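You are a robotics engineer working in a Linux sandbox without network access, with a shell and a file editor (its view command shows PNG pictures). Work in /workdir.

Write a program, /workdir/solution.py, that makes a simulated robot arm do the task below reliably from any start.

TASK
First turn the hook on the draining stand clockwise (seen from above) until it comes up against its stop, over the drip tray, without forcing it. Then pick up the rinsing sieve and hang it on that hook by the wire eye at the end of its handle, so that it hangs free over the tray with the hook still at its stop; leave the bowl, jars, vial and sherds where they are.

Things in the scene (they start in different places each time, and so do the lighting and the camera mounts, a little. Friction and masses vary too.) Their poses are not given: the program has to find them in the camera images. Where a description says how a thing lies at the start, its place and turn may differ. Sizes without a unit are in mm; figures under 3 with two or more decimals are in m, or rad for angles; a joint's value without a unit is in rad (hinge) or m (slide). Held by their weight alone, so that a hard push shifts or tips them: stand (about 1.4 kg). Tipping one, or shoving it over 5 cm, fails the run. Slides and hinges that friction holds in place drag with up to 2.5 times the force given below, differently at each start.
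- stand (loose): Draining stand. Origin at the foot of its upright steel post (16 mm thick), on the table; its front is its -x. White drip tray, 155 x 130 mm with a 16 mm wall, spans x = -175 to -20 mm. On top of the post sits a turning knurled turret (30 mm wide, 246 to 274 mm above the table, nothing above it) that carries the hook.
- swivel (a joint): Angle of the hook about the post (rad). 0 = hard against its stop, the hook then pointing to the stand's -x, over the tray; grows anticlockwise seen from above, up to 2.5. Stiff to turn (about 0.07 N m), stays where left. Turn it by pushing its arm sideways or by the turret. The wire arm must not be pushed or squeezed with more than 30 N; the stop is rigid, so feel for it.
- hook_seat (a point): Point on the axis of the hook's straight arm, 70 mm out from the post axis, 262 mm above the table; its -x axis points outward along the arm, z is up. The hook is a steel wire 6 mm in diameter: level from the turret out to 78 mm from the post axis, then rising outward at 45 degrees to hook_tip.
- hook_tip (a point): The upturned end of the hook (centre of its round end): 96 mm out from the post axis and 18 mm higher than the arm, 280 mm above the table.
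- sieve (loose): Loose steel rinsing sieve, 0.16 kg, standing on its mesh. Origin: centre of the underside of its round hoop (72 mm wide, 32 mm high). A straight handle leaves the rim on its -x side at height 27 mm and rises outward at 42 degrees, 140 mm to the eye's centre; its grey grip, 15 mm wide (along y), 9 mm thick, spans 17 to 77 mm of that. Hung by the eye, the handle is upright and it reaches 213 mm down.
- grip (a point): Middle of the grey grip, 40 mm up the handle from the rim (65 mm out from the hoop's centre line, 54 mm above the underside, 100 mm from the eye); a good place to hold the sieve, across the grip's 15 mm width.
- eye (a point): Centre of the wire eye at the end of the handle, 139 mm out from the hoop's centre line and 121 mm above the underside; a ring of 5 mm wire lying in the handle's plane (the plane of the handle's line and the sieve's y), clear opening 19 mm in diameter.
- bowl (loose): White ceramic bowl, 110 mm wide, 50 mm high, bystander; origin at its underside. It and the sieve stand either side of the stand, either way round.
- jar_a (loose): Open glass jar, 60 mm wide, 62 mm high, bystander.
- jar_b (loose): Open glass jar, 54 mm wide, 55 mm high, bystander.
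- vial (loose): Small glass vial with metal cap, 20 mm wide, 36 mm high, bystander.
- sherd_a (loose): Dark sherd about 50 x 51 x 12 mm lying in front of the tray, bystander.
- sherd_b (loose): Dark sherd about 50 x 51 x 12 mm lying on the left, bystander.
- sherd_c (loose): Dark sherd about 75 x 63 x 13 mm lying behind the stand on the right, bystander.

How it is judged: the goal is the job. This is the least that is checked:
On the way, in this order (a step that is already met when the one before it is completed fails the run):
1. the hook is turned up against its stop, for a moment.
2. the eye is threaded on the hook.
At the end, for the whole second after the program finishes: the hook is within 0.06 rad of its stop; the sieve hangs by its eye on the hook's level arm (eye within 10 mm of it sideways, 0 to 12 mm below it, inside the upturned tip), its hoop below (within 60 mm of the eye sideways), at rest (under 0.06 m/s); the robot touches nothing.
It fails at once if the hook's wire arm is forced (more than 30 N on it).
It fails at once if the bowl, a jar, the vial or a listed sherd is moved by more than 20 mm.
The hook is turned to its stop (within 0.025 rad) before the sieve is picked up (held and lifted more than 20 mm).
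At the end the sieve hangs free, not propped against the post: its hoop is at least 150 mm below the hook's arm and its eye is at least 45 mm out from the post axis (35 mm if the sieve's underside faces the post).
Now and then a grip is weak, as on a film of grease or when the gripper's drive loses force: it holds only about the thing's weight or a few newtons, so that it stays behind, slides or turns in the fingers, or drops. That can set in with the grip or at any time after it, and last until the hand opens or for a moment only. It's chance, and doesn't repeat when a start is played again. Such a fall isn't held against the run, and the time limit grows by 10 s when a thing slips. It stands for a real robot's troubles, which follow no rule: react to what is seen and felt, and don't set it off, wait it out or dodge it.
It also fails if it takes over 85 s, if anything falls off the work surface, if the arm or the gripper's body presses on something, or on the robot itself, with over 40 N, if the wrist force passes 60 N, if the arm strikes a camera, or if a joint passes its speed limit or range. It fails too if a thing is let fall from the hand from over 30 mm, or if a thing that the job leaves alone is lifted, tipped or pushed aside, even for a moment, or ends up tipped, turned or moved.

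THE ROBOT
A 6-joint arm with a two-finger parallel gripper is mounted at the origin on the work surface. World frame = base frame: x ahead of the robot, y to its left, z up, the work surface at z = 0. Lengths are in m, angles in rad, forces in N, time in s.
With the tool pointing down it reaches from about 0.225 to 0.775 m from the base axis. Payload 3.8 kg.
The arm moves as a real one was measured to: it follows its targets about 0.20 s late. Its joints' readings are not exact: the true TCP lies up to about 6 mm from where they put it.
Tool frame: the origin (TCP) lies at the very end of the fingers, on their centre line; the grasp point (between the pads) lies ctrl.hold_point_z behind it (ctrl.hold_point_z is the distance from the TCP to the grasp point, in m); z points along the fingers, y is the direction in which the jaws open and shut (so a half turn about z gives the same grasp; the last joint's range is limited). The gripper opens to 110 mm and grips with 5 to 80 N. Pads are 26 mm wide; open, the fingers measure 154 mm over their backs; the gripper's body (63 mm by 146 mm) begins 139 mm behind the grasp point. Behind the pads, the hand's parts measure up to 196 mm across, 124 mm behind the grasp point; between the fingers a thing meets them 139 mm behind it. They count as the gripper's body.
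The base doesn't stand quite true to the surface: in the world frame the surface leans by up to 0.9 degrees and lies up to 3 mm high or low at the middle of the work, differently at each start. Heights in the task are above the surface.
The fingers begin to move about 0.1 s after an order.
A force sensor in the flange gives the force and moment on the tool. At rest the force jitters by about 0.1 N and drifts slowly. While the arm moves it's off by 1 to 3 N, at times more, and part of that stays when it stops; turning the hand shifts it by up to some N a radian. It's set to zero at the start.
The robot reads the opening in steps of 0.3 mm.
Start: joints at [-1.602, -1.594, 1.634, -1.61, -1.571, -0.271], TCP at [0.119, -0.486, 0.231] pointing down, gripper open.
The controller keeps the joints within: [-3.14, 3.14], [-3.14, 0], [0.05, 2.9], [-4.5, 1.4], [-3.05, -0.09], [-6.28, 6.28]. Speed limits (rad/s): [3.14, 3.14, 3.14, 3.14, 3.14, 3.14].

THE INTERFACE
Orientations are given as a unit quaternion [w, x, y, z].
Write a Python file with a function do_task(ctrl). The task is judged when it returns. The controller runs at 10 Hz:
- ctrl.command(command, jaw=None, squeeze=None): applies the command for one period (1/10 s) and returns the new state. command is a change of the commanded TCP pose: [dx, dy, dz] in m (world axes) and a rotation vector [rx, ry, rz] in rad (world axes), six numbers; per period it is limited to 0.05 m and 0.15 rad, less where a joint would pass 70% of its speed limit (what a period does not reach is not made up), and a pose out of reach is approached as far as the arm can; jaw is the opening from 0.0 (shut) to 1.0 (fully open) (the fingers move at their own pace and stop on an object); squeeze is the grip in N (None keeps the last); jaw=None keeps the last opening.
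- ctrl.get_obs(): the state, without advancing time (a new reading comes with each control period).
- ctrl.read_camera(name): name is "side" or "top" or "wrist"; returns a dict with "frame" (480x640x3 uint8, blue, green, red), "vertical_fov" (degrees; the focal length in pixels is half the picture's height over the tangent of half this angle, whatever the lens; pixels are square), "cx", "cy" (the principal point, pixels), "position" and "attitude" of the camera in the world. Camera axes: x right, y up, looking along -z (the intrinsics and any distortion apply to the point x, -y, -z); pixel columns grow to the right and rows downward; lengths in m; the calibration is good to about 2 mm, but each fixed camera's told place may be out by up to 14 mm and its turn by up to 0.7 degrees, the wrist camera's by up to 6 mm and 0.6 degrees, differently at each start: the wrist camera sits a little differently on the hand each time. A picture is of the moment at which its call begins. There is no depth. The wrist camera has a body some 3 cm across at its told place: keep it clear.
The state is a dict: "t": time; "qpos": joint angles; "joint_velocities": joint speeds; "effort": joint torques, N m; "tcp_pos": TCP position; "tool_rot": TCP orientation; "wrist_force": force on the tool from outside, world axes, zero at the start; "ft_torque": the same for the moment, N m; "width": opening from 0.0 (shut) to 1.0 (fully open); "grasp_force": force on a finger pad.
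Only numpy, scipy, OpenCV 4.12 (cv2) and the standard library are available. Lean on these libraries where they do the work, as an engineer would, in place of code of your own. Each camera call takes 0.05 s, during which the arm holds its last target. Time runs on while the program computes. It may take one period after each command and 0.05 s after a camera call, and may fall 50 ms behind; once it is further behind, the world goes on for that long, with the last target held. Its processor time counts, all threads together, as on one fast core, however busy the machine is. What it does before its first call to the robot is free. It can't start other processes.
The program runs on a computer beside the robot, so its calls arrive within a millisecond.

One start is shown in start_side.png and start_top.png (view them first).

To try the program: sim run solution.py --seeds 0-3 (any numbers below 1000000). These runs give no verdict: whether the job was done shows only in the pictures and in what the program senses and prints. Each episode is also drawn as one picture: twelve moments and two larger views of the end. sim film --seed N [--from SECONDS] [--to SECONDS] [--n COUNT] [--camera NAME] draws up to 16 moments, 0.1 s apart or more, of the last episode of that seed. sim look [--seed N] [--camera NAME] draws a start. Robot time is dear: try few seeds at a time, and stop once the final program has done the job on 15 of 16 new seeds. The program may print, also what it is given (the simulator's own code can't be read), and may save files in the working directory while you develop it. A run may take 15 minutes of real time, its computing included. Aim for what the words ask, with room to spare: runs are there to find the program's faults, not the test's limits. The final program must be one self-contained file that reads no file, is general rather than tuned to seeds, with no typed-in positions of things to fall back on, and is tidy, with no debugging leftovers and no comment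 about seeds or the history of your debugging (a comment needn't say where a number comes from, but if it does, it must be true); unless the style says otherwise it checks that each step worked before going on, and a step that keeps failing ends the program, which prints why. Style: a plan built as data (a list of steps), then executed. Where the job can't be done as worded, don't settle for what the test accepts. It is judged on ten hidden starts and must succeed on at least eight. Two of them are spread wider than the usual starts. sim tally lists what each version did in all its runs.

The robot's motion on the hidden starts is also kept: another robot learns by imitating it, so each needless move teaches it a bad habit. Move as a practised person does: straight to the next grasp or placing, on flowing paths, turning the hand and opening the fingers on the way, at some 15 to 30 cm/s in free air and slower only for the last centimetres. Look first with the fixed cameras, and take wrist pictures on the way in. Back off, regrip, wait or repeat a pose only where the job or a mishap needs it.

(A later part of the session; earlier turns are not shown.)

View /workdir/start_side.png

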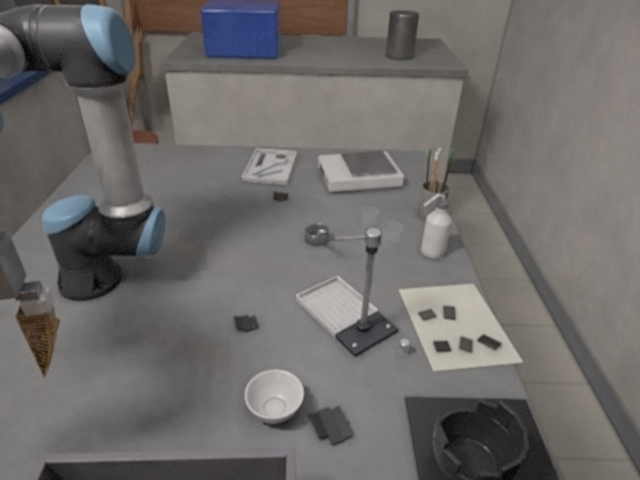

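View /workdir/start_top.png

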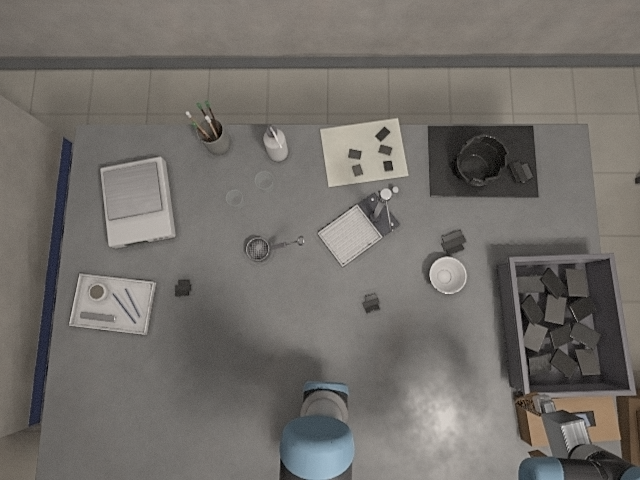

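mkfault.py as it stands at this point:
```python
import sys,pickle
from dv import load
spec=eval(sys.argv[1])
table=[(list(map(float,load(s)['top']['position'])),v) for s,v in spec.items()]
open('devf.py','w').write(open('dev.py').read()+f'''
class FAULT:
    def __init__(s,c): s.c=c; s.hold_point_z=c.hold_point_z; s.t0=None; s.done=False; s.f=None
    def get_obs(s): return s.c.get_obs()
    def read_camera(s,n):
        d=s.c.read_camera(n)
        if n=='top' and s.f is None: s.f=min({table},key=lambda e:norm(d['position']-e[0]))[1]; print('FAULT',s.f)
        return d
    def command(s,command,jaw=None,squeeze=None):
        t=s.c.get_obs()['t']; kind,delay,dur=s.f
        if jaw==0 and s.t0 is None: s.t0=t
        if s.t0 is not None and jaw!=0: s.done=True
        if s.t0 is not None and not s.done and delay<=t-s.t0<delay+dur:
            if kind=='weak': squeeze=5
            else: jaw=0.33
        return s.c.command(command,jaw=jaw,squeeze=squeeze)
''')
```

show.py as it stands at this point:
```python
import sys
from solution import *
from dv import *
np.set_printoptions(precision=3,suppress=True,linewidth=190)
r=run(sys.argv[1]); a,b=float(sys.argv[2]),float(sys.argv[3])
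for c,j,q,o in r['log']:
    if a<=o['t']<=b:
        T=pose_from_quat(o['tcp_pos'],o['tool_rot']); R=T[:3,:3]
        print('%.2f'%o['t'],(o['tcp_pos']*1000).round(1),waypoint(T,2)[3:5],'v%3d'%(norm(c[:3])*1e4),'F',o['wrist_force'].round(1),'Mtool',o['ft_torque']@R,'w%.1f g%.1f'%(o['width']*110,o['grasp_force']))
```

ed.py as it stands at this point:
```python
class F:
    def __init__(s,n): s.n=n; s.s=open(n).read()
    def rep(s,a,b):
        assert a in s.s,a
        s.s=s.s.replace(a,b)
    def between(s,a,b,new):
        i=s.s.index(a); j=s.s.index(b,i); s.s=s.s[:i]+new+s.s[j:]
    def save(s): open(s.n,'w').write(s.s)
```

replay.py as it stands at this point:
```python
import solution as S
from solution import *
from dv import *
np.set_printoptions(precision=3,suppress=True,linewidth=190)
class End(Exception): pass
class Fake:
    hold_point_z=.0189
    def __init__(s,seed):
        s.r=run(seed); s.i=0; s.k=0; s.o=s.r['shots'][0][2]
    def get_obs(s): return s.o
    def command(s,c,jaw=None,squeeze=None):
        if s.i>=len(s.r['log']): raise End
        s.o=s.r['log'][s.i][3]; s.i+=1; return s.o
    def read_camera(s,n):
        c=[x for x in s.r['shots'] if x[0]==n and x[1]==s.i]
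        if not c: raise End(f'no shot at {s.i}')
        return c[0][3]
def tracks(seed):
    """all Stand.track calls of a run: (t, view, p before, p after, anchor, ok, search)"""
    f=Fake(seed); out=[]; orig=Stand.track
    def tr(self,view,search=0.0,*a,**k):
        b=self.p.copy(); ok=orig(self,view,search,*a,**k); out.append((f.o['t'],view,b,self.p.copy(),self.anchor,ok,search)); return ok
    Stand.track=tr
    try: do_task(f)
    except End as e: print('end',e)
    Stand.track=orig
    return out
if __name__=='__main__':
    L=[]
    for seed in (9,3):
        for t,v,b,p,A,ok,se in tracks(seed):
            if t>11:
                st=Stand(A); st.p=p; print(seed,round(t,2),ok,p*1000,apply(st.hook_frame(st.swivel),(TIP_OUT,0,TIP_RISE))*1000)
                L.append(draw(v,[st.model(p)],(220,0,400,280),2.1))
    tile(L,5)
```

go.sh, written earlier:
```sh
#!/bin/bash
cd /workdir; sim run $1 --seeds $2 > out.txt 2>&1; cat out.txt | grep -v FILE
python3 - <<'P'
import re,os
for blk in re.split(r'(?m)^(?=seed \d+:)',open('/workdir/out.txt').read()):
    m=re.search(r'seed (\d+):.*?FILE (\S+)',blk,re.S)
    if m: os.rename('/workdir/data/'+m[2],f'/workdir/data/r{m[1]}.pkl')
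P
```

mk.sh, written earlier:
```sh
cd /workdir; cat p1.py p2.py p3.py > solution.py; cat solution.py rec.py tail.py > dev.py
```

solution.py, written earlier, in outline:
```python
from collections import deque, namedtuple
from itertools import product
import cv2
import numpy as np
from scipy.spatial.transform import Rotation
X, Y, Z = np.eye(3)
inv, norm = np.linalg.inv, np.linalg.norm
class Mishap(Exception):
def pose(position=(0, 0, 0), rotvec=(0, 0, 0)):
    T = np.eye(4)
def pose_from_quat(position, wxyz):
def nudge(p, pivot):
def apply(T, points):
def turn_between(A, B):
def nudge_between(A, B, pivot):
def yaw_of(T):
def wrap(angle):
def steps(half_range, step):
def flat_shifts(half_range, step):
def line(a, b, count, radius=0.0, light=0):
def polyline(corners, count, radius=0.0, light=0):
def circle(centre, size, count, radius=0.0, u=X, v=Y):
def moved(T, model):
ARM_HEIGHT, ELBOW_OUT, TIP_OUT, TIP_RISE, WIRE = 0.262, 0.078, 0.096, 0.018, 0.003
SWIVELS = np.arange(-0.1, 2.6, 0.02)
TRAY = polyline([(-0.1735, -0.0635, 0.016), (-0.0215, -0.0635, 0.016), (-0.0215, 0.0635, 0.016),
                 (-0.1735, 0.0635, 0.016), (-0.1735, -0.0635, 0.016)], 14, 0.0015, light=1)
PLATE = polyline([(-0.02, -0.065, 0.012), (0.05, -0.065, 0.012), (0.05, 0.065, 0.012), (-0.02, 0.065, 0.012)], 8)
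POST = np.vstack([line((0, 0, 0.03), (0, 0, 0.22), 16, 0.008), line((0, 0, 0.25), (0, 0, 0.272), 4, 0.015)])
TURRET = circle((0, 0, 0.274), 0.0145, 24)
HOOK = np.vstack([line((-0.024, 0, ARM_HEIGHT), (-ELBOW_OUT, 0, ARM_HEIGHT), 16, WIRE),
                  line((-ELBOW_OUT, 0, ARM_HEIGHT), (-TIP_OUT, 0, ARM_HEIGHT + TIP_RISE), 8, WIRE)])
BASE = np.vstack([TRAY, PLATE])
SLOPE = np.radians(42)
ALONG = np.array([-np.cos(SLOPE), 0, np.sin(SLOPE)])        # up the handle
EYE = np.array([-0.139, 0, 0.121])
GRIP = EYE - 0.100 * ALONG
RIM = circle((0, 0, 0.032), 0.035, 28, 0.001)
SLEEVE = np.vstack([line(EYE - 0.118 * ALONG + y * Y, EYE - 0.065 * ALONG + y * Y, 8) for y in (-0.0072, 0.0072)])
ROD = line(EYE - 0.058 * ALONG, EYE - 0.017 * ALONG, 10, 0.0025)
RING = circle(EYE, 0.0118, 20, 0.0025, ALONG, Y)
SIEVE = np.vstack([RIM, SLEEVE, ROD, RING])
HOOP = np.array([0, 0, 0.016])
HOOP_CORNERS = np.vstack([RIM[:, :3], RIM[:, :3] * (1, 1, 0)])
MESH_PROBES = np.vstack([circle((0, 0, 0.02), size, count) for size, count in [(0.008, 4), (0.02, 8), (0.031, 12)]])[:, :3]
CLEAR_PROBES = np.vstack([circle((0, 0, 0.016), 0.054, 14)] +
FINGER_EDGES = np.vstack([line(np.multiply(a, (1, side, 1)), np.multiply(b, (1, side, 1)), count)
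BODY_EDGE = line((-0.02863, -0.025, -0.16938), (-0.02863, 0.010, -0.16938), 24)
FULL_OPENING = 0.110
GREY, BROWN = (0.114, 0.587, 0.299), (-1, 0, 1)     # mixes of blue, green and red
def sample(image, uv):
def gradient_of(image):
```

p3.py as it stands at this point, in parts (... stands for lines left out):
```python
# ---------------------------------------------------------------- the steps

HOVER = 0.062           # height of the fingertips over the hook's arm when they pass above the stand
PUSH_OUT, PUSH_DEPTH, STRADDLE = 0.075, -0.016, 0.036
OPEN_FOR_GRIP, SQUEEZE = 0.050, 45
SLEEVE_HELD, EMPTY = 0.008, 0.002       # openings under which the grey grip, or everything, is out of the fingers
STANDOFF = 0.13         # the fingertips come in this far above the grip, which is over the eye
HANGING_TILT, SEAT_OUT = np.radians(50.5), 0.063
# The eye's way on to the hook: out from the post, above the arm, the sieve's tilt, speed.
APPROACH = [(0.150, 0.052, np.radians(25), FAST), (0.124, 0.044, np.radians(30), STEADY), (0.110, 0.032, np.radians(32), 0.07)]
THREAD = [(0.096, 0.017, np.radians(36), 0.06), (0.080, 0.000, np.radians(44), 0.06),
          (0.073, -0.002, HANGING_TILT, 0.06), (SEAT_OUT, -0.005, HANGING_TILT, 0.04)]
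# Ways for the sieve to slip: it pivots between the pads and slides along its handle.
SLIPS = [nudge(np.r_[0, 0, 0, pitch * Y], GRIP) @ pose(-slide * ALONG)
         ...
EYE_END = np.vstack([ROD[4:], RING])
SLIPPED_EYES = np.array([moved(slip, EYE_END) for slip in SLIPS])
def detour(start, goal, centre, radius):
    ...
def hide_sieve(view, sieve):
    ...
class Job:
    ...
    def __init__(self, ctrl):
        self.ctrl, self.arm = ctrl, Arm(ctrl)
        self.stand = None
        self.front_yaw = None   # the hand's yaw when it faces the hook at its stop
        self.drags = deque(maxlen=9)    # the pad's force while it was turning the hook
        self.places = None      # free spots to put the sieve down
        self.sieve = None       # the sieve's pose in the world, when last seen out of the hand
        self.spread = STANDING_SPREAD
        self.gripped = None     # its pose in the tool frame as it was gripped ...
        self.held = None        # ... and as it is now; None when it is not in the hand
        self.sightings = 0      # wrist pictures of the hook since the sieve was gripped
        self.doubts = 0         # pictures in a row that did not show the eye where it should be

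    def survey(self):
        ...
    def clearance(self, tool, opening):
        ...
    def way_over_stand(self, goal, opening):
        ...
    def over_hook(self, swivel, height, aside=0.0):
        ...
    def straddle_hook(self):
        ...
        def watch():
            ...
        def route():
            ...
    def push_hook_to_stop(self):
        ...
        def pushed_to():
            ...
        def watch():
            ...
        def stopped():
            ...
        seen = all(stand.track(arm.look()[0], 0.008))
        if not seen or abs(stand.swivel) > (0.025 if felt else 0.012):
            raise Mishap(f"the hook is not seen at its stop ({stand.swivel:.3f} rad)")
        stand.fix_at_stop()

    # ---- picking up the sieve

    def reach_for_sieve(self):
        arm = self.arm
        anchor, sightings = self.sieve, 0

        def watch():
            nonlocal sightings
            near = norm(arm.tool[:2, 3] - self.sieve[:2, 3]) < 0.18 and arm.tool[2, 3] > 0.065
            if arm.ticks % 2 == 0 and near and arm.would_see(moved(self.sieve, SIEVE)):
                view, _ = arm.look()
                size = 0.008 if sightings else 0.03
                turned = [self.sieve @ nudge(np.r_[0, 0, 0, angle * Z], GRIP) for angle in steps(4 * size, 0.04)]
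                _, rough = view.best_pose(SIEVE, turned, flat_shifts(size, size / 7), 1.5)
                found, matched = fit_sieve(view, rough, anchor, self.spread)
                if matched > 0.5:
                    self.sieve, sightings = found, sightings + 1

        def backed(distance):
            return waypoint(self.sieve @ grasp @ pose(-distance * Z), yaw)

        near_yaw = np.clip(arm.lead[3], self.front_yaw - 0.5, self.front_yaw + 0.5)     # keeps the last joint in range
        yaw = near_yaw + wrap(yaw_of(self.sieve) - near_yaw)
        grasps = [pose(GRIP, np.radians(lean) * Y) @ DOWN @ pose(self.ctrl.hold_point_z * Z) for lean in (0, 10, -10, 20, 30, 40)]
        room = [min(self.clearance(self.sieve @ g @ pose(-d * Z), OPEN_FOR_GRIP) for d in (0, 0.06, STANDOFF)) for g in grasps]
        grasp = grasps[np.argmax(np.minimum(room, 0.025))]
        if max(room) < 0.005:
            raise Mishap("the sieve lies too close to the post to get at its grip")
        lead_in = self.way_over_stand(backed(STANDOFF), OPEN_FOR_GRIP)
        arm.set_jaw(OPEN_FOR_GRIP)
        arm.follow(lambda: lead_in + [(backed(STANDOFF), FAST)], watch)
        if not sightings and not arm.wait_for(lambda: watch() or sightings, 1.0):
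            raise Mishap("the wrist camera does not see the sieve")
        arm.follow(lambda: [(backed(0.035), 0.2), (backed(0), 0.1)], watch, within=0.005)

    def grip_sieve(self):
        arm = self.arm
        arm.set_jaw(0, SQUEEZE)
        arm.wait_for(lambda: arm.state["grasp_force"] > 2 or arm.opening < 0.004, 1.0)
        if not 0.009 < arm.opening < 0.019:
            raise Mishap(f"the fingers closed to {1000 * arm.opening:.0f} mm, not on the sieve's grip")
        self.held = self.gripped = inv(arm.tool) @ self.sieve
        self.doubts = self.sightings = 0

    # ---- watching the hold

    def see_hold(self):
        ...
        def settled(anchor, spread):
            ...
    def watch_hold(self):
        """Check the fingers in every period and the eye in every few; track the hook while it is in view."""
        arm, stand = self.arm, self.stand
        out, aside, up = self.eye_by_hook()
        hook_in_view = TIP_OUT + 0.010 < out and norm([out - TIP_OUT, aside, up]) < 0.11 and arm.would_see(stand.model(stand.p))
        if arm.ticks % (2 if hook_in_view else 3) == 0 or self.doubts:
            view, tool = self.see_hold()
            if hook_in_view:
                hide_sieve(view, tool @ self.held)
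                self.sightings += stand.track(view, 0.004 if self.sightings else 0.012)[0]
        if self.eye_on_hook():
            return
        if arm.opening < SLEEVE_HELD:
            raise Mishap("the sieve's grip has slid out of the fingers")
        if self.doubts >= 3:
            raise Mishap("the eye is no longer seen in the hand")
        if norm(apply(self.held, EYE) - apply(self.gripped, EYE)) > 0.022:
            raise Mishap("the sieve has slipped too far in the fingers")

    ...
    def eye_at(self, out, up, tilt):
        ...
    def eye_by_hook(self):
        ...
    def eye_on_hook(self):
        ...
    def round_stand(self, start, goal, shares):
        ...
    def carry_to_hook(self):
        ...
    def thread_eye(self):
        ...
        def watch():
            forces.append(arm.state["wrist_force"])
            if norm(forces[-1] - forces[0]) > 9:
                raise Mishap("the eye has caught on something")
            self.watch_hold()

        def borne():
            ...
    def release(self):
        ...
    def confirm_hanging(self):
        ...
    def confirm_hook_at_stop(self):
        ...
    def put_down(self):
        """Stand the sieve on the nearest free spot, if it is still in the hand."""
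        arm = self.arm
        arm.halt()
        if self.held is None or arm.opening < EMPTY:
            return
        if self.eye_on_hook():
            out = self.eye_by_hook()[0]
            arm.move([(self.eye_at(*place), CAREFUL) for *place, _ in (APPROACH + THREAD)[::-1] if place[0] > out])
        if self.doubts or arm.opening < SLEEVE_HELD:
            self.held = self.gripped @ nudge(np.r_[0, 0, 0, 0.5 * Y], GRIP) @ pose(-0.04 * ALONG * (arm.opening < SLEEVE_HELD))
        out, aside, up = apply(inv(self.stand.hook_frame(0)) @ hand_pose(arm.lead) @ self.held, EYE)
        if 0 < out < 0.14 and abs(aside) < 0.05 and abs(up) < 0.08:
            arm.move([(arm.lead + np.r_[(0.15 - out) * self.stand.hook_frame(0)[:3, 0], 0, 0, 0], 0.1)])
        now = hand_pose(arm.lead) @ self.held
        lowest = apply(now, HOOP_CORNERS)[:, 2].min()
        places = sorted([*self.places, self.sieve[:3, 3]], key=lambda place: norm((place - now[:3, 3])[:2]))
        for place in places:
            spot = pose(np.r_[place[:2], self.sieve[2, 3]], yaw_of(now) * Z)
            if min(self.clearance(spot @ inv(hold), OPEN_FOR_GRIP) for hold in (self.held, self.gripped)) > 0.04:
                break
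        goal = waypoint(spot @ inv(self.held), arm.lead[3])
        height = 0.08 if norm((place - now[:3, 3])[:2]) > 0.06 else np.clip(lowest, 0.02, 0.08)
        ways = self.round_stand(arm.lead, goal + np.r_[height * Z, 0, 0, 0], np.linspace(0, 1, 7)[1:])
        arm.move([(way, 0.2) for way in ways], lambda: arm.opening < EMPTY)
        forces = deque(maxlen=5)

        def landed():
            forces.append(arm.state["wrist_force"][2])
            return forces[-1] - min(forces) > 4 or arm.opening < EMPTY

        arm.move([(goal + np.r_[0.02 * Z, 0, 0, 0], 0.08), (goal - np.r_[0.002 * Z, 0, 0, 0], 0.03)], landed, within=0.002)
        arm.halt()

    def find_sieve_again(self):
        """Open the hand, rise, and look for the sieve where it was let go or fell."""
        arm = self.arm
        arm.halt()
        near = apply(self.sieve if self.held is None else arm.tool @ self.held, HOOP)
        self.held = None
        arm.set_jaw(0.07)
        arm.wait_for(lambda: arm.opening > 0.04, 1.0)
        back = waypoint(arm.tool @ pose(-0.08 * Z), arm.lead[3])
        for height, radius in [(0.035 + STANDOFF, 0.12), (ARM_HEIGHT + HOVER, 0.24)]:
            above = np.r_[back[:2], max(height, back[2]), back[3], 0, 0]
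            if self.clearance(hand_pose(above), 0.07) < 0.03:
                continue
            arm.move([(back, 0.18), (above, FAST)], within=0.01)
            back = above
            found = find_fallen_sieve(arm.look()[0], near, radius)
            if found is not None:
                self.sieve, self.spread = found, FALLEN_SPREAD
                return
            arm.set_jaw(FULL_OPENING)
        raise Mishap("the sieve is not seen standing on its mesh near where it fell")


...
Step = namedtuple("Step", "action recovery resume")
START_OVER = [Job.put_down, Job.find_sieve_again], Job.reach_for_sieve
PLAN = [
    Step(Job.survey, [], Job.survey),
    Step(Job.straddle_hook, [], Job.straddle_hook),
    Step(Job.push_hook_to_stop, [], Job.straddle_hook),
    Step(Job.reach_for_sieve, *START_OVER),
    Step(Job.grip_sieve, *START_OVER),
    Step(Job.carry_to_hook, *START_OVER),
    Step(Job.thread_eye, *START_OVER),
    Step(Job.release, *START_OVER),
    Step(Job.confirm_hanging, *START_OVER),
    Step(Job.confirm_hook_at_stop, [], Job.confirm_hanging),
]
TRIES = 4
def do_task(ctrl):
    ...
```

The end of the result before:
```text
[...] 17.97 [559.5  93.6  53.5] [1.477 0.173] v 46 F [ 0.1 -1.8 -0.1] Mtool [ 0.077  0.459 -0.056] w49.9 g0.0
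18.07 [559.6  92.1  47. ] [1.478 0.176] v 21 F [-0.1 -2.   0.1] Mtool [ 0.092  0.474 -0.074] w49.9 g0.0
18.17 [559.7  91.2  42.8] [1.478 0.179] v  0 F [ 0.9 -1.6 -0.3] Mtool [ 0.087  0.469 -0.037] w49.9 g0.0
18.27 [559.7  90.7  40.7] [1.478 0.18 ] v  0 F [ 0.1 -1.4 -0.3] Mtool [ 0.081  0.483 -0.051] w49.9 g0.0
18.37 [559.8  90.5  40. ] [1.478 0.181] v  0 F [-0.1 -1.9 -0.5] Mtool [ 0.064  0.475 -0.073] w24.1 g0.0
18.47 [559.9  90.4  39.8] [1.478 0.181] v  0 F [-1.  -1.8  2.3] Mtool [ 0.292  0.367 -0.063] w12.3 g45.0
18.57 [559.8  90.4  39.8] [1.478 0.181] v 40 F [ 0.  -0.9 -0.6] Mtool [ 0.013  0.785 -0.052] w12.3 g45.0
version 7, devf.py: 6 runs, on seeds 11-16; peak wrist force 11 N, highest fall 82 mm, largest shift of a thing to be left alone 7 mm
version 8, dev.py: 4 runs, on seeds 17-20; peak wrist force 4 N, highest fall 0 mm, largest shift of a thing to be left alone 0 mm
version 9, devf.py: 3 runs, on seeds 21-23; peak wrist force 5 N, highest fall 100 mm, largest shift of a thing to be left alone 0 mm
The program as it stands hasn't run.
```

```bash
cd /workdir && python3 mkfault.py "{17:('drop',3.4,0.3),18:('drop',4.5,0.3),20:('weak',2.6,9),19:('drop',3.7,0.3)}"; ./go.sh devf.py 17-20
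```

```text
seed 17: ran (24.28 s, 1.38 s of it while the program computed)
  peaks (forces smoothed over 0.04 s; joint_speed as a share of its limit): {'wrist_N': 3.54, 'joint_speed': 0.57}
  printed:
    FAULT ('drop', 3.4, 0.3)
     0.0-3.95 straddle_hook [  20.5    5.5    3.6    5.9    6.7   18.8 1160.7]
     3.95-6.65 push_hook_to_stop [0. 0. 0. 0. 0. 0. 0.]
     6.65-9.65 reach_for_sieve [447.6 304.8   4. ] [-0. -0.  1.]
     9.65-9.95 grip_sieve  eye in hand [-74.3  -0.  -85.5] w12.3
     9.95-12.25 carry_to_hook [-1.4  1.6 -0.8 -5.4 -1.2 -2.4 -0. ] eye in hand [-73.9   0.1 -88.4] w12.3
     12.25-14.7 thread_eye [69.2 -0.7 -3.2] eye in hand [-74.    0.2 -88.9] w0.6
     15.8-17.3 confirm_hanging [  69.2   -0.7   -3.2   77.7   -0.7 -177.2]
    confirm_hanging failed: the sieve is not seen hanging on the hook
     17.3-17.3 put_down 
     17.3-18.55 find_sieve_again [647.6  10.6   3.6] [-0.02 -0.15  0.99]
     18.55-18.55 reach_for_sieve [647.6  10.6   3.6] [-0.02 -0.15  0.99]
    reach_for_sieve failed: the sieve lies too close to the post to get at its grip
     18.55-18.55 put_down 
     18.55-19.91 find_sieve_again [646.3   8.4  -2.5] [ 0.05 -0.08  1.  ]
     19.91-19.91 reach_for_sieve [646.3   8.4  -2.5] [ 0.05 -0.08  1.  ]
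    reach_for_sieve failed: the sieve lies too close to the post to get at its grip
     19.91-19.91 put_down 
     19.91-21.23 find_sieve_again [648.2   6.6   0.7] [-0.02 -0.03  1.  ]
     21.23-21.23 reach_for_sieve [648.2   6.6   0.7] [-0.02 -0.03  1.  ]
    reach_for_sieve failed: the sieve lies too close to the post to get at its grip
     21.23-21.23 put_down 
     21.23-22.65 find_sieve_again [648.8   7.8  -3.1] [-0.04 -0.07  1.  ]
     22.65-22.65 reach_for_sieve [648.8   7.8  -3.1] [-0.04 -0.07  1.  ]
    reach_for_sieve failed: the sieve lies too close to the post to get at its grip
    Giving up: reach_for_sieve failed 4 times.
     grip forces [0, 45]
seed 18: ran (26.27 s, 0.87 s of it while the program computed)
  peaks (forces smoothed over 0.04 s; joint_speed as a share of its limit): {'wrist_N': 5.93, 'joint_speed': 0.47}
  printed:
    FAULT ('drop', 4.5, 0.3)
     0.0-3.75 straddle_hook [   8.2   -9.3    1.3   11.2   -2.3   11.1 2069.7]
     3.75-7.15 push_hook_to_stop [0. 0. 0. 0. 0. 0. 0.]
     7.15-10.25 reach_for_sieve [443.1 293.7  -0.8] [-0.01 -0.    1.  ]
     10.25-10.55 grip_sieve  eye in hand [-74.3  -0.  -85.5] w12.3
     10.55-13.25 carry_to_hook [-0.5  1.6  0.1 -2.5  0.5  2.3 -0. ] eye in hand [-73.8   0.5 -87.8] w12.3
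     13.25-15.9 thread_eye [63.1 -0.6 -7.1] eye in hand [-68.8  -0.3 -81.8] w12.9
     16.9-24.25 confirm_hanging [  63.1   -1.2  -10.5   74.6   -0.4 -184.3]
    Done: the sieve hangs on the hook, and the hook is at its stop.
     grip forces [0, 11, 45]
seed 19: ran (18.57 s, 0.88 s of it while the program computed)
  peaks (forces smoothed over 0.04 s; joint_speed as a share of its limit): {'wrist_N': 4.53, 'joint_speed': 0.44}
  printed:
    FAULT ('drop', 3.7, 0.3)
     0.0-4.02 straddle_hook [  14.9  -17.1    3.3   11.4   -5.2    3.3 1261.9]
     4.02-6.72 push_hook_to_stop [0. 0. 0. 0. 0. 0. 0.]
     6.72-10.02 reach_for_sieve [411.5 152.4  -2. ] [-0.01 -0.01  1.  ]
     10.02-10.32 grip_sieve  eye in hand [-74.2   0.  -85.5] w12.3
     10.32-13.27 carry_to_hook [-1.3  1.9 -0.3 -5.7 -2.6 -3.7 -0. ] eye in hand [-74.2   0.6 -88.4] w12.3
     13.27-14.37 thread_eye [92.1 -0.6 13.3] eye in hand [-74.3   0.5 -88.9] w0.6
    thread_eye failed: the sieve's grip has slid out of the fingers
     14.37-14.37 put_down 
     14.37-16.89 find_sieve_again [411.5 152.4  -2. ] [-0.01 -0.01  1.  ]
    Giving up: the sieve is not seen standing on its mesh near where it fell.
     grip forces [0, 45]
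seed 20: ran (17.9 s, 0.2 s of it while the program computed)
  peaks (forces smoothed over 0.04 s; joint_speed as a share of its limit): {'wrist_N': 3.77, 'joint_speed': 0.45}
  printed:
    FAULT ('weak', 2.6, 9)
     0.0-3.55 straddle_hook [ -11.1    0.4    4.8   -3.3  -15.   -21.2 1394.1]
     3.55-6.45 push_hook_to_stop [0. 0. 0. 0. 0. 0. 0.]
     6.45-9.5 reach_for_sieve [418.8 261.7  -1.5] [-0.01 -0.    1.  ]
     9.5-9.8 grip_sieve  eye in hand [-74.3  -0.  -85.4] w12.3
     9.8-12.2 carry_to_hook [ 0.2  2.1  0.1 -6.8  1.7  0.7 -0. ] eye in hand [-74.3   0.2 -86.7] w12.3
     12.2-14.95 thread_eye [63.1 -0.7 -8.3] eye in hand [-72.8   0.3 -86. ] w14.1
     15.95-16.55 confirm_hanging [  61.1   -1.    -9.4   70.4    1.1 -183.3]
    Done: the sieve hangs on the hook, and the hook is at its stop.
     grip forces [0, 5, 45]
seed 17 drawn, picture: /workdir/pics/film_56_17.png
seed 18 drawn, picture: /workdir/pics/film_56_18.png
seed 19 drawn, picture: /workdir/pics/film_56_19.png
seed 20 drawn, picture: /workdir/pics/film_56_20.png
4 run
```

```bash
cd /workdir && cat shots.py; python3 show.py 17 13.1 15.0; python3 show.py 19 13.8 15.0; python3 shots.py 17 13.3 13.6 13.9 16.0 18.3; cp m.png m2.png; python3 shots.py 19 13.9 14.2 15.5 16.8
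```

View /workdir/pics/film_56_19.png

View /workdir/pics/film_56_17.png

```text
import sys
from dv import *
r=run(sys.argv[1]); L=[]
for a in sys.argv[2:]:
    n={'s':'side','t':'top'}.get(a[0],'wrist'); t=float(a.lstrip('st'))
    s=min((s for s in r['shots'] if s[0]==n),key=lambda s:abs(s[2]['t']-t)); im=s[3]['frame'].copy()
    cv2.putText(im,'%.2f'%s[2]['t'],(5,470),0,.8,(0,255,255),2); L.append(im)
tile(L,3)
13.15 [636.4   5.4 171. ] [2.017 0.599] v 59 F [-0.1 -1.1 -1.8] Mtool [-0.     1.807  0.04 ] w12.3 g45.0
13.25 [638.3   1.9 168.7] [2.016 0.614] v 59 F [-0.1 -1.1 -0.1] Mtool [-0.     1.499  0.014] w31.3 g0.0
13.35 [640.3  -2.3 165.8] [2.015 0.632] v 59 F [ 0.4 -1.  -0.8] Mtool [0.018 1.577 0.022] w35.8 g0.0
13.50 [643.1  -8.2 161.8] [2.015 0.659] v 60 F [ 0.2 -0.2  0.1] Mtool [-0.004  1.607  0.008] w36.4 g0.0
13.65 [645.5 -13.3 158.6] [2.015 0.683] v 59 F [-0.1 -0.3 -0.6] Mtool [ 0.01   1.641 -0.017] w3.9 g0.0
13.80 [647.9 -18.2 155.9] [2.015 0.706] v 58 F [ 0.2 -1.  -0.9] Mtool [0.051 1.732 0.002] w0.6 g0.0
13.95 [650.2 -23.1 153.6] [2.014 0.732] v 58 F [-0.5 -0.7 -1.3] Mtool [ 0.017  1.761 -0.005] w0.6 g0.0
14.10 [652.6 -28.2 151.9] [2.014 0.76 ] v 59 F [ 0.4 -0.8 -0.2] Mtool [0.017 1.841 0.006] w0.6 g0.0
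14.25 [655.1 -33.4 150.9] [2.014 0.79 ] v 55 F [ 0.2 -0.9 -1.1] Mtool [0.045 1.889 0.008] w0.6 g0.0
14.40 [657.5 -38.4 150.2] [2.014 0.817] v 49 F [-0.1 -0.4 -0.8] Mtool [ 0.02   1.928 -0.017] w0.6 g0.0
14.55 [659.7 -43.  149.6] [2.014 0.838] v 41 F [-0.4 -1.8 -1.6] Mtool [0.046 1.977 0.015] w0.6 g0.0
14.70 [661.5 -47.  148.9] [2.014 0.851] v 27 F [ 0.6 -0.6 -1.2] Mtool [ 0.057  1.97  -0.045] w0.6 g0.0
14.80 [662.4 -48.9 148.3] [2.014 0.854] v 47 F [ 0.4 -1.  -2. ] Mtool [ 0.054  1.93  -0.059] w0.6 g0.0
14.90 [662.2 -48.5 148.3] [2.014 0.853] v  0 F [-0.  -0.6 -1.4] Mtool [ 0.033  1.942 -0.038] w26.2 g0.0
15.00 [661.9 -47.7 148.7] [2.014 0.852] v  0 F [ 0.3 -1.2 -1.2] Mtool [ 0.036  1.975 -0.004] w46.9 g0.0
13.87 [576.7  88.2 177.3] [1.826 0.577] v 59 F [ 0.1  0.9 -2.3] Mtool [ 0.017  1.694 -0.015] w12.3 g45.0
14.02 [578.4  82.8 173.3] [1.823 0.595] v 59 F [-0.1  0.9 -1.4] Mtool [-0.004  1.472 -0.007] w34.6 g0.0
14.12 [579.5  79.1 170.6] [1.821 0.608] v 59 F [-0.   0.5 -1.2] Mtool [-0.025  1.504 -0.002] w36.1 g0.0
14.22 [580.8  74.8 167.6] [1.82  0.624] v 59 F [-0.2  0.8 -0.7] Mtool [-0.01   1.527  0.001] w11.7 g0.0
14.37 [582.5  68.5 163.5] [1.819 0.65 ] v 59 F [-0.2  0.2 -0.7] Mtool [0.006 1.585 0.001] w0.6 g0.0
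14.52 [583.6  63.7 160.5] [1.818 0.671] v 92 F [-0.   0.  -1.8] Mtool [-0.004  1.661 -0.012] w0.6 g0.0
14.62 [583.3  65.1 161.2] [1.819 0.665] v  0 F [-0.1  0.6 -1.5] Mtool [-0.014  1.619 -0.008] w26.2 g0.0
14.72 [582.9  67.  162.7] [1.818 0.657] v  0 F [-0.6  0.4 -1.2] Mtool [-0.018  1.605 -0.003] w61.3 g0.0
14.82 [582.6  68.1 163.3] [1.818 0.653] v 44 F [ 0.3 -0.1 -1.6] Mtool [-0.021  1.609  0.008] w68.8 g0.0
14.92 [582.1  69.6 165.2] [1.819 0.651] v 89 F [ 0.4  0.  -1.8] Mtool [-0.021  1.595 -0.006] w69.7 g0.0
```

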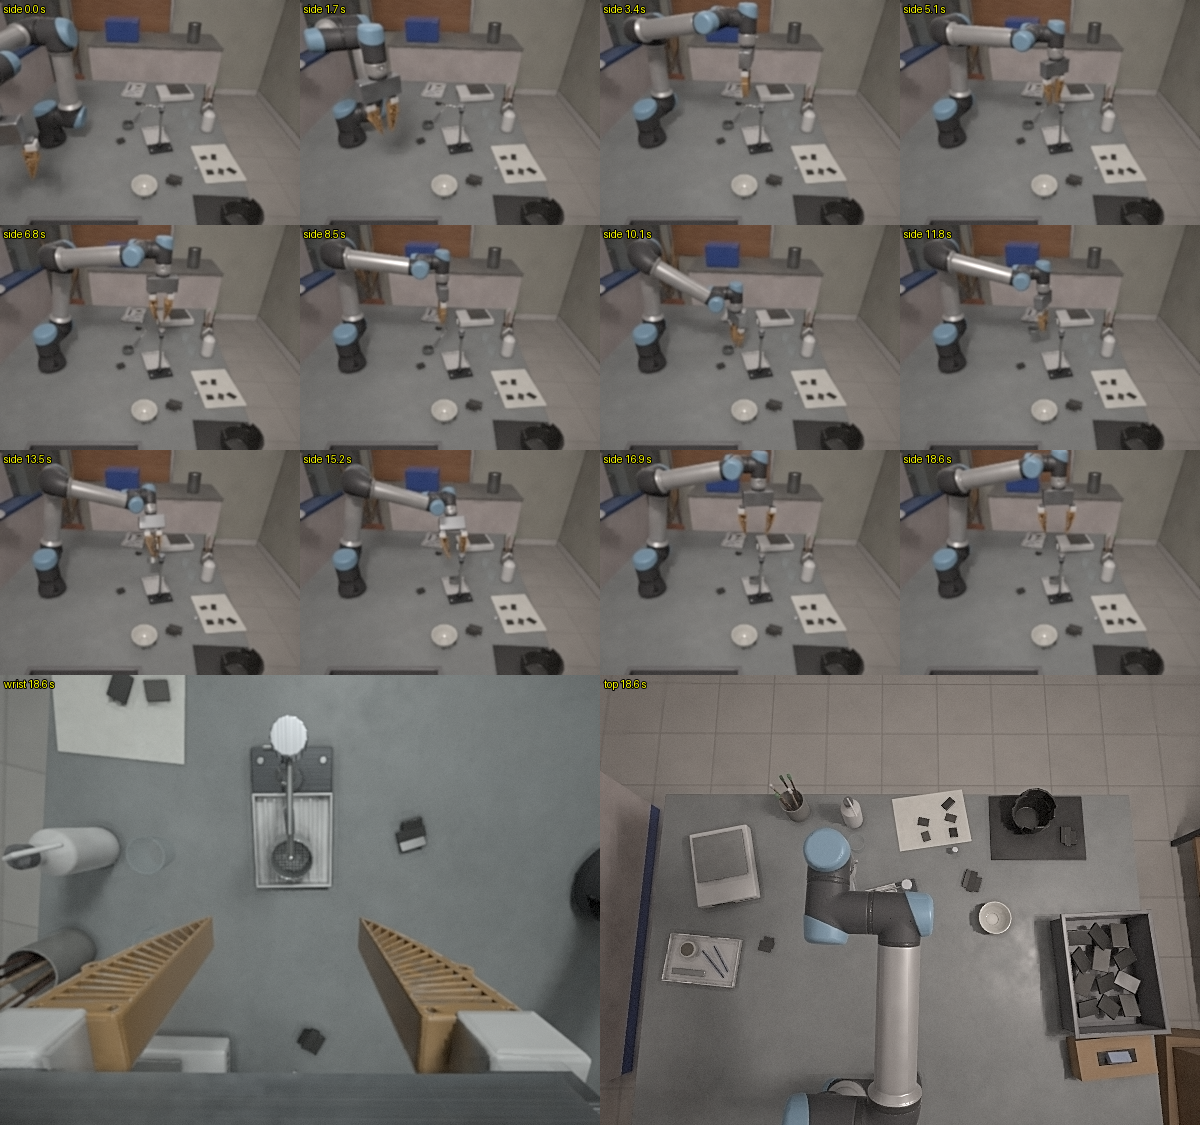

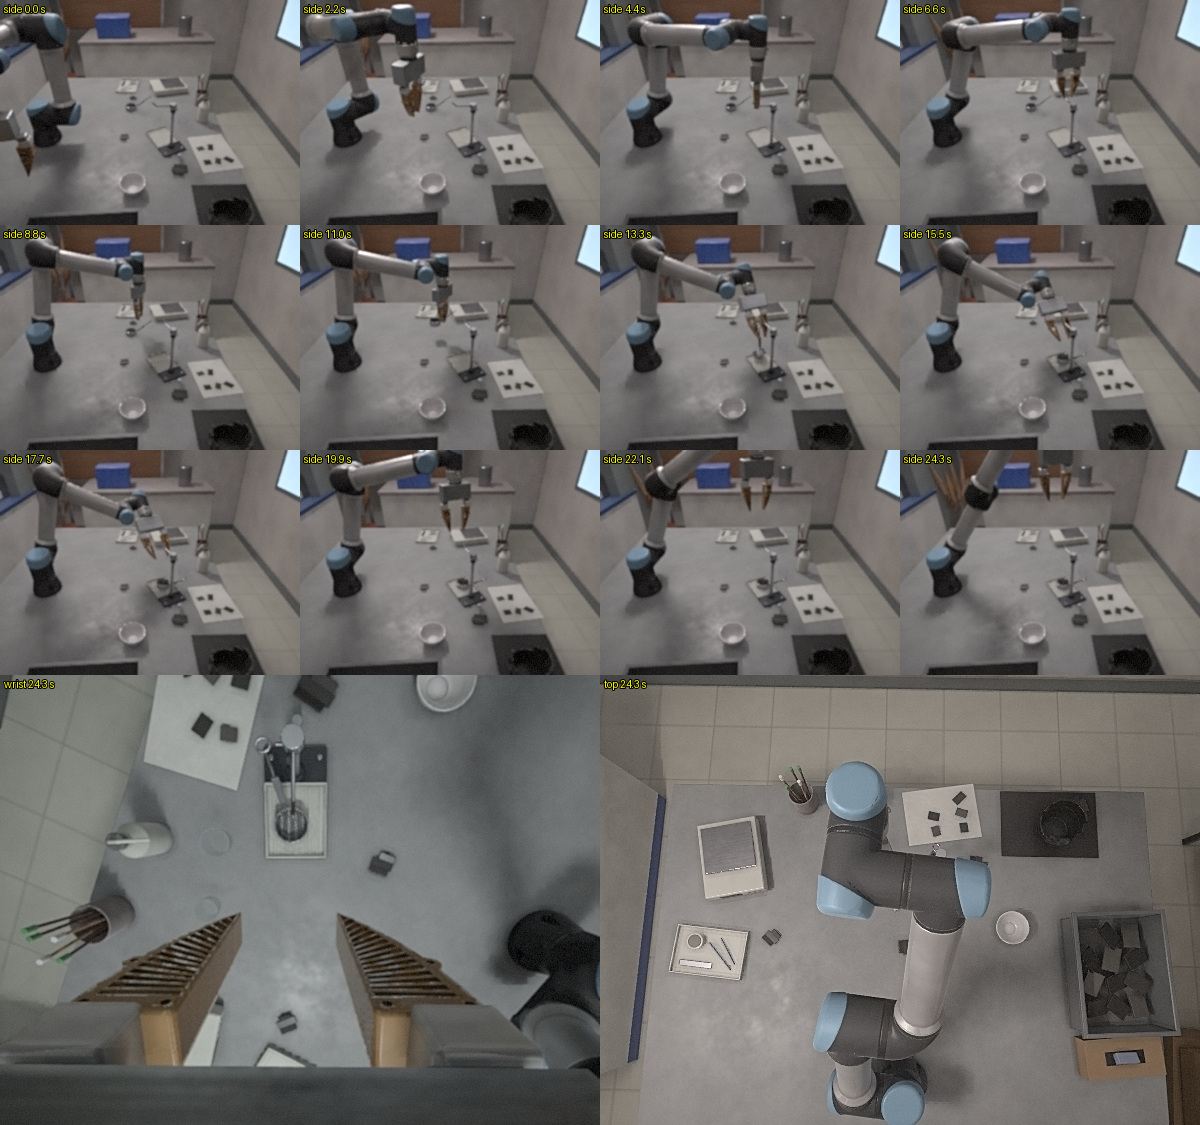

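View /workdir/m.png

View /workdir/m2.png

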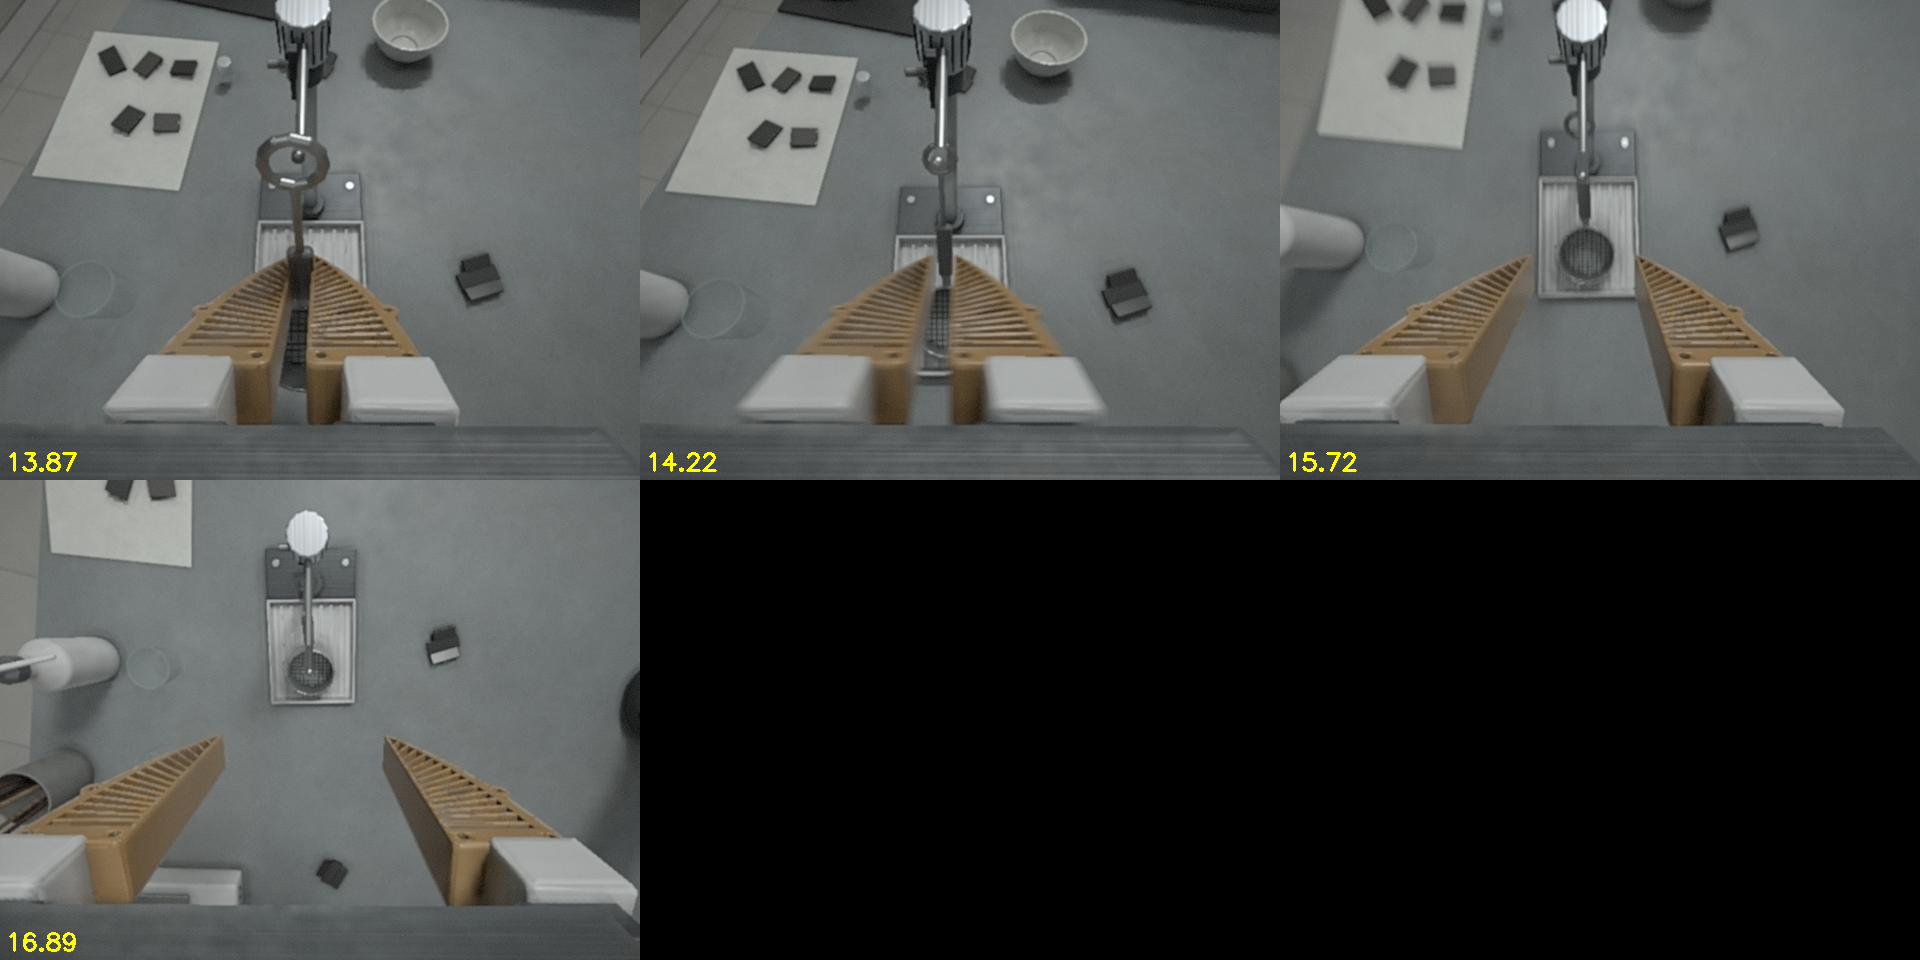

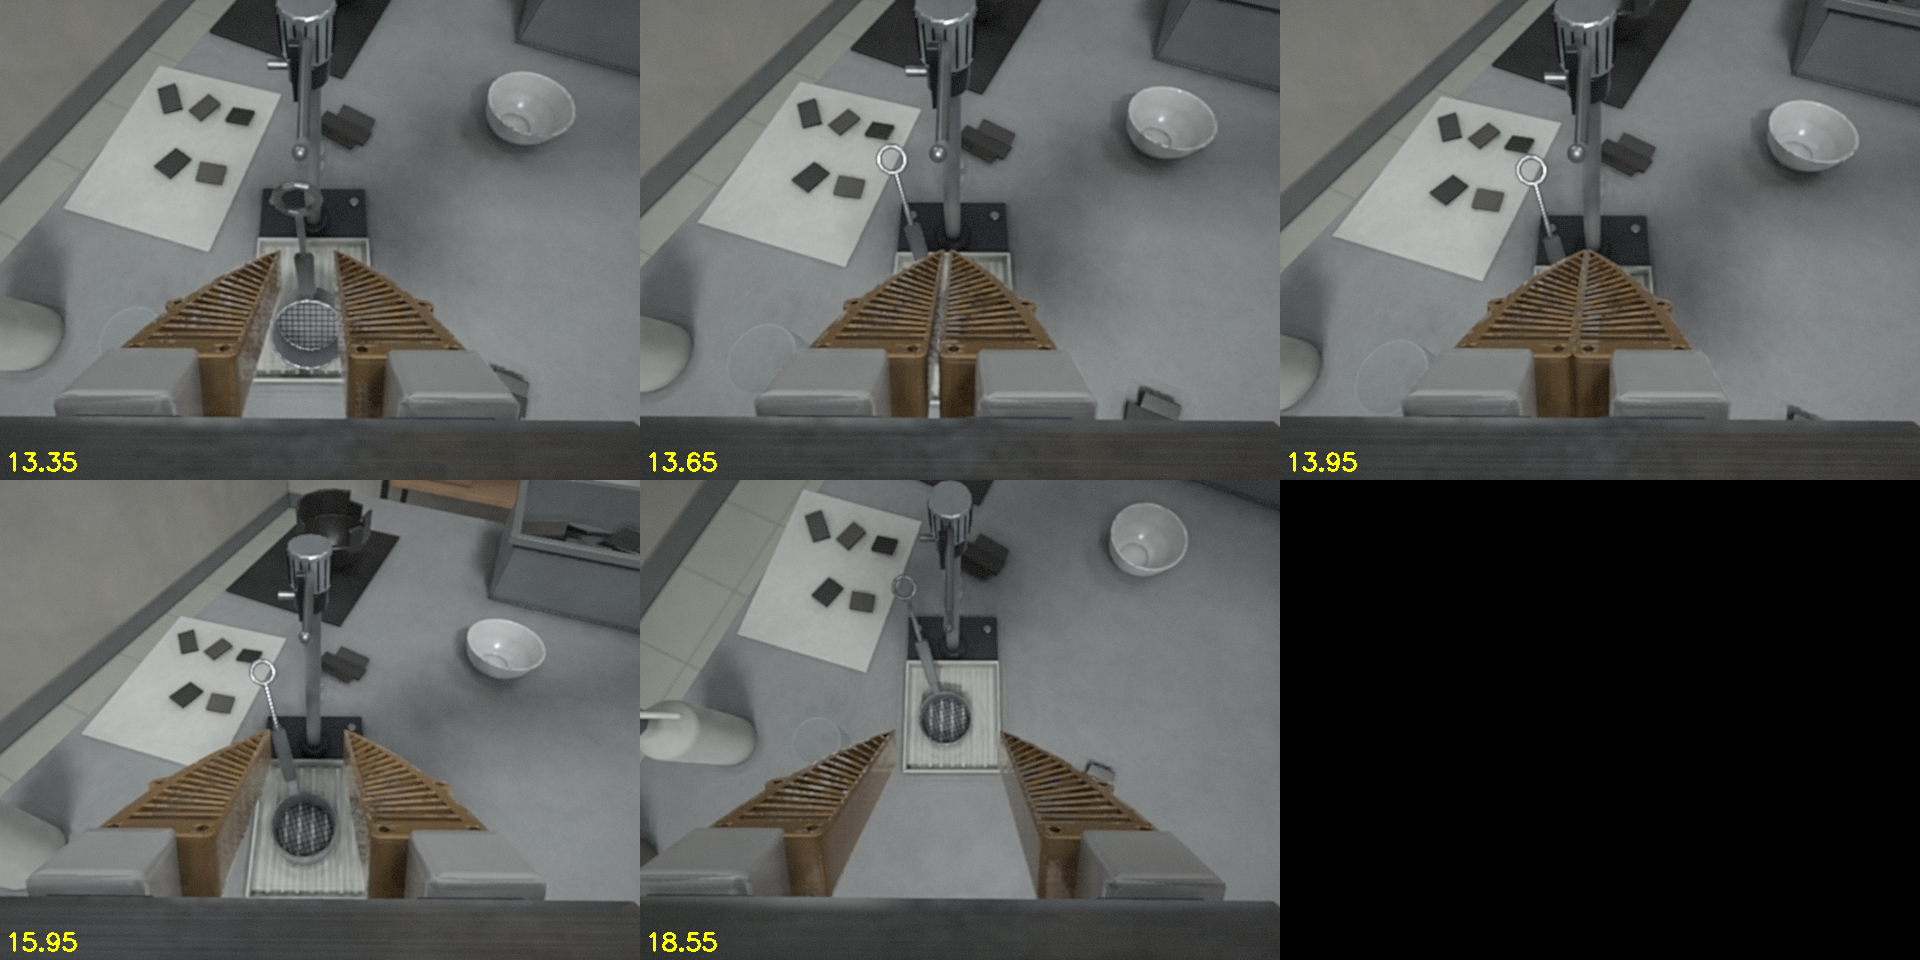

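```bash
cd /workdir && python3 - <<'P'
from ed import F
f=F('p3.py')
f.rep("HANGING_TILT, SEAT_OUT =","""LEANS = (0, 10, -10, 20, 35, 45, 58)    # degrees by which the hand may lean over the hoop, in order of liking
MOST_LEAN_TO_HANG = 20
HANGING_TILT, SEAT_OUT =""")
f.rep("""        self.gripped = None     # its pose""","""        self.lean = 0           # of the grasp
        self.gripped = None     # the sieve's pose""")
f.rep("""    def reach_for_sieve(self):
""","""    def grasp(self, lean):
        \"\"\"The tool's pose in the sieve's frame.\"\"\"
        return pose(GRIP, np.radians(lean) * Y) @ DOWN @ pose(self.ctrl.hold_point_z * Z)

    def choose_lean(self):
        \"\"\"The first lean that leaves the hand room by the stand, on its way in and as it lifts.\"\"\"
        room = [min(self.clearance(pose(lift * Z) @ self.sieve @ self.grasp(lean) @ pose(-back * Z), OPEN_FOR_GRIP)
                    for lift in (0, 0.025) for back in (0, 0.06, STANDOFF)) for lean in LEANS]
        if max(room) < 0.005:
            raise Mishap("the sieve lies too close to the post to get at its grip")
        return LEANS[np.argmax(np.minimum(room, min(0.025, 0.8 * max(room))))]

    def reach_for_sieve(self):
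""")
f.rep("waypoint(self.sieve @ grasp @ pose(-distance * Z), yaw)","waypoint(self.sieve @ self.grasp(self.lean) @ pose(-distance * Z), yaw)")
f.between("        grasps = [pose(GRIP","        lead_in =","        self.lean = self.choose_lean()\n")
f.rep("""        self.doubts = self.sightings = 0
""","""        self.doubts = self.sightings = 0
        if self.lean > MOST_LEAN_TO_HANG:
            raise Mishap("this grasp is too slanted to hang the sieve from")
""")
f.rep("""                raise Mishap("the eye has caught on something")
            self.watch_hold()
""","""                raise Mishap("the eye has caught on something")
            self.watch_hold()
            return arm.opening < EMPTY
""")
f.rep("""        if self.eye_on_hook():
            out = self.eye_by_hook()[0]
""","""        if self.lean > MOST_LEAN_TO_HANG:       # draw it out from under the hook
            lifted = pose(0.025 * Z) @ arm.tool
            arm.move([(waypoint(lifted @ pose(-back * Z), arm.lead[3]), speed) for back, speed in [(0, CAREFUL), (0.10, STEADY)]])
        elif self.eye_on_hook():
            out = self.eye_by_hook()[0]
""")
f.rep("if min(self.clearance(spot @ inv(hold), OPEN_FOR_GRIP) for hold in (self.held, self.gripped)) > 0.04:","if min(self.clearance(spot @ grasp, OPEN_FOR_GRIP) for grasp in (inv(self.held), self.grasp(0))) > 0.04:")
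f.between("        back = waypoint(arm.tool @ pose(-0.08","            if self.clearance(hand_pose(above)","""        back = waypoint(arm.tool @ pose(-np.clip(ARM_HEIGHT - arm.tool[2, 3], 0, 0.08) * Z), arm.lead[3])
        sideways = arm.tool[:2, 1] * np.sign((0.5 - norm(back[:2])) * (arm.tool[:2, 1] @ back[:2]))
        # The second look is from higher up and from one side, past the hook.
        for height, aside, radius in [(0.035 + STANDOFF, 0, 0.12), (ARM_HEIGHT + HOVER, 0.08, 0.24)]:
            above = np.r_[back[:2] + aside * sideways, max(height, back[2]), back[3], 0, 0]
""")
f.rep("""            arm.move([(back, 0.18), (above, FAST)], within=0.01)
""","""            arm.move([(back, 0.18), (np.r_[back[:2], above[2:]], FAST), (above, FAST)], within=0.01)
""")
f.save()
P
sh mk.sh; cat > t5.py <<'P'
from replay import *
import io,contextlib
f=Fake(17); J=[]
o=Job.survey
import solution
j=Job(f); j.survey(); 
j.stand.p[6]=0
H=j.stand.frame()
for out in (.09,.1,.11,.125,.135):
  for yaw in (0,.1,.25,.5,1):
    j.sieve=H@pose((-out,0,.003),(np.pi+yaw)*Z)
    room=[min(j.clearance(pose(l*Z)@j.sieve@j.grasp(a)@pose(-b*Z),.05) for l in (0,.025) for b in (0,.06,.13)) for a in LEANS]
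    try: l=j.choose_lean()
    except Mishap: l=None
    print(out,yaw,(np.array(room)*1000).round(),l)
P
python3 t5.py
```

```text
0.09 0 [-35. -34. -42. -31. -16. -10.  -6.] None
0.09 0.1 [-34. -34. -42. -31. -17. -10.  -6.] None
0.09 0.25 [-33. -35. -40. -31. -19. -10.  -9.] None
0.09 0.5 [-33. -35. -31. -30. -21. -10.  -6.] None
0.09 1 [-12. -30.  -1. -30. -23.  -9.   3.] None
0.1 0 [-35. -34. -45. -24. -16.  -3.   4.] None
0.1 0.1 [-34. -34. -45. -24. -18.  -3.   3.] None
0.1 0.25 [-34. -35. -47. -24. -20.  -3.   1.] None
0.1 0.5 [-34. -35. -40. -24. -22.  -4.  -1.] None
0.1 1 [-10. -31.  -1. -26. -20.  -5.  11.] 58
0.11 0 [-34. -34. -39. -16. -14.   6.  14.] 58
0.11 0.1 [-34. -34. -40. -21. -14.   6.  13.] 58
0.11 0.25 [-34. -35. -43. -20. -15.   6.  10.] 58
0.11 0.5 [-35. -35. -35. -16. -16.   4.   6.] 58
0.11 1 [-11. -31.   5. -21. -16.  -1.  20.] 58
0.125 0 [-34. -31. -35. -16.  -3.  21.  29.] 58
0.125 0.1 [-34. -31. -34. -21.  -3.  21.  28.] 58
0.125 0.25 [-34. -31. -35. -21.  -3.  20.  25.] 45
0.125 0.5 [-34. -34. -28. -13.  -5.  18.  21.] 45
0.125 1 [-11. -31.  11. -13.  -6.   7.  33.] 58
0.135 0 [-34. -25. -34. -16.   3.  31.  39.] 45
0.135 0.1 [-35. -25. -34. -21.   3.  31.  38.] 45
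0.135 0.25 [-34. -26. -35. -19.   2.  30.  35.] 45
0.135 0.5 [-34. -28. -27. -12.  -0.  26.  31.] 45
0.135 1 [-11. -34.  11.  -8.   3.  14.  42.] 58
```

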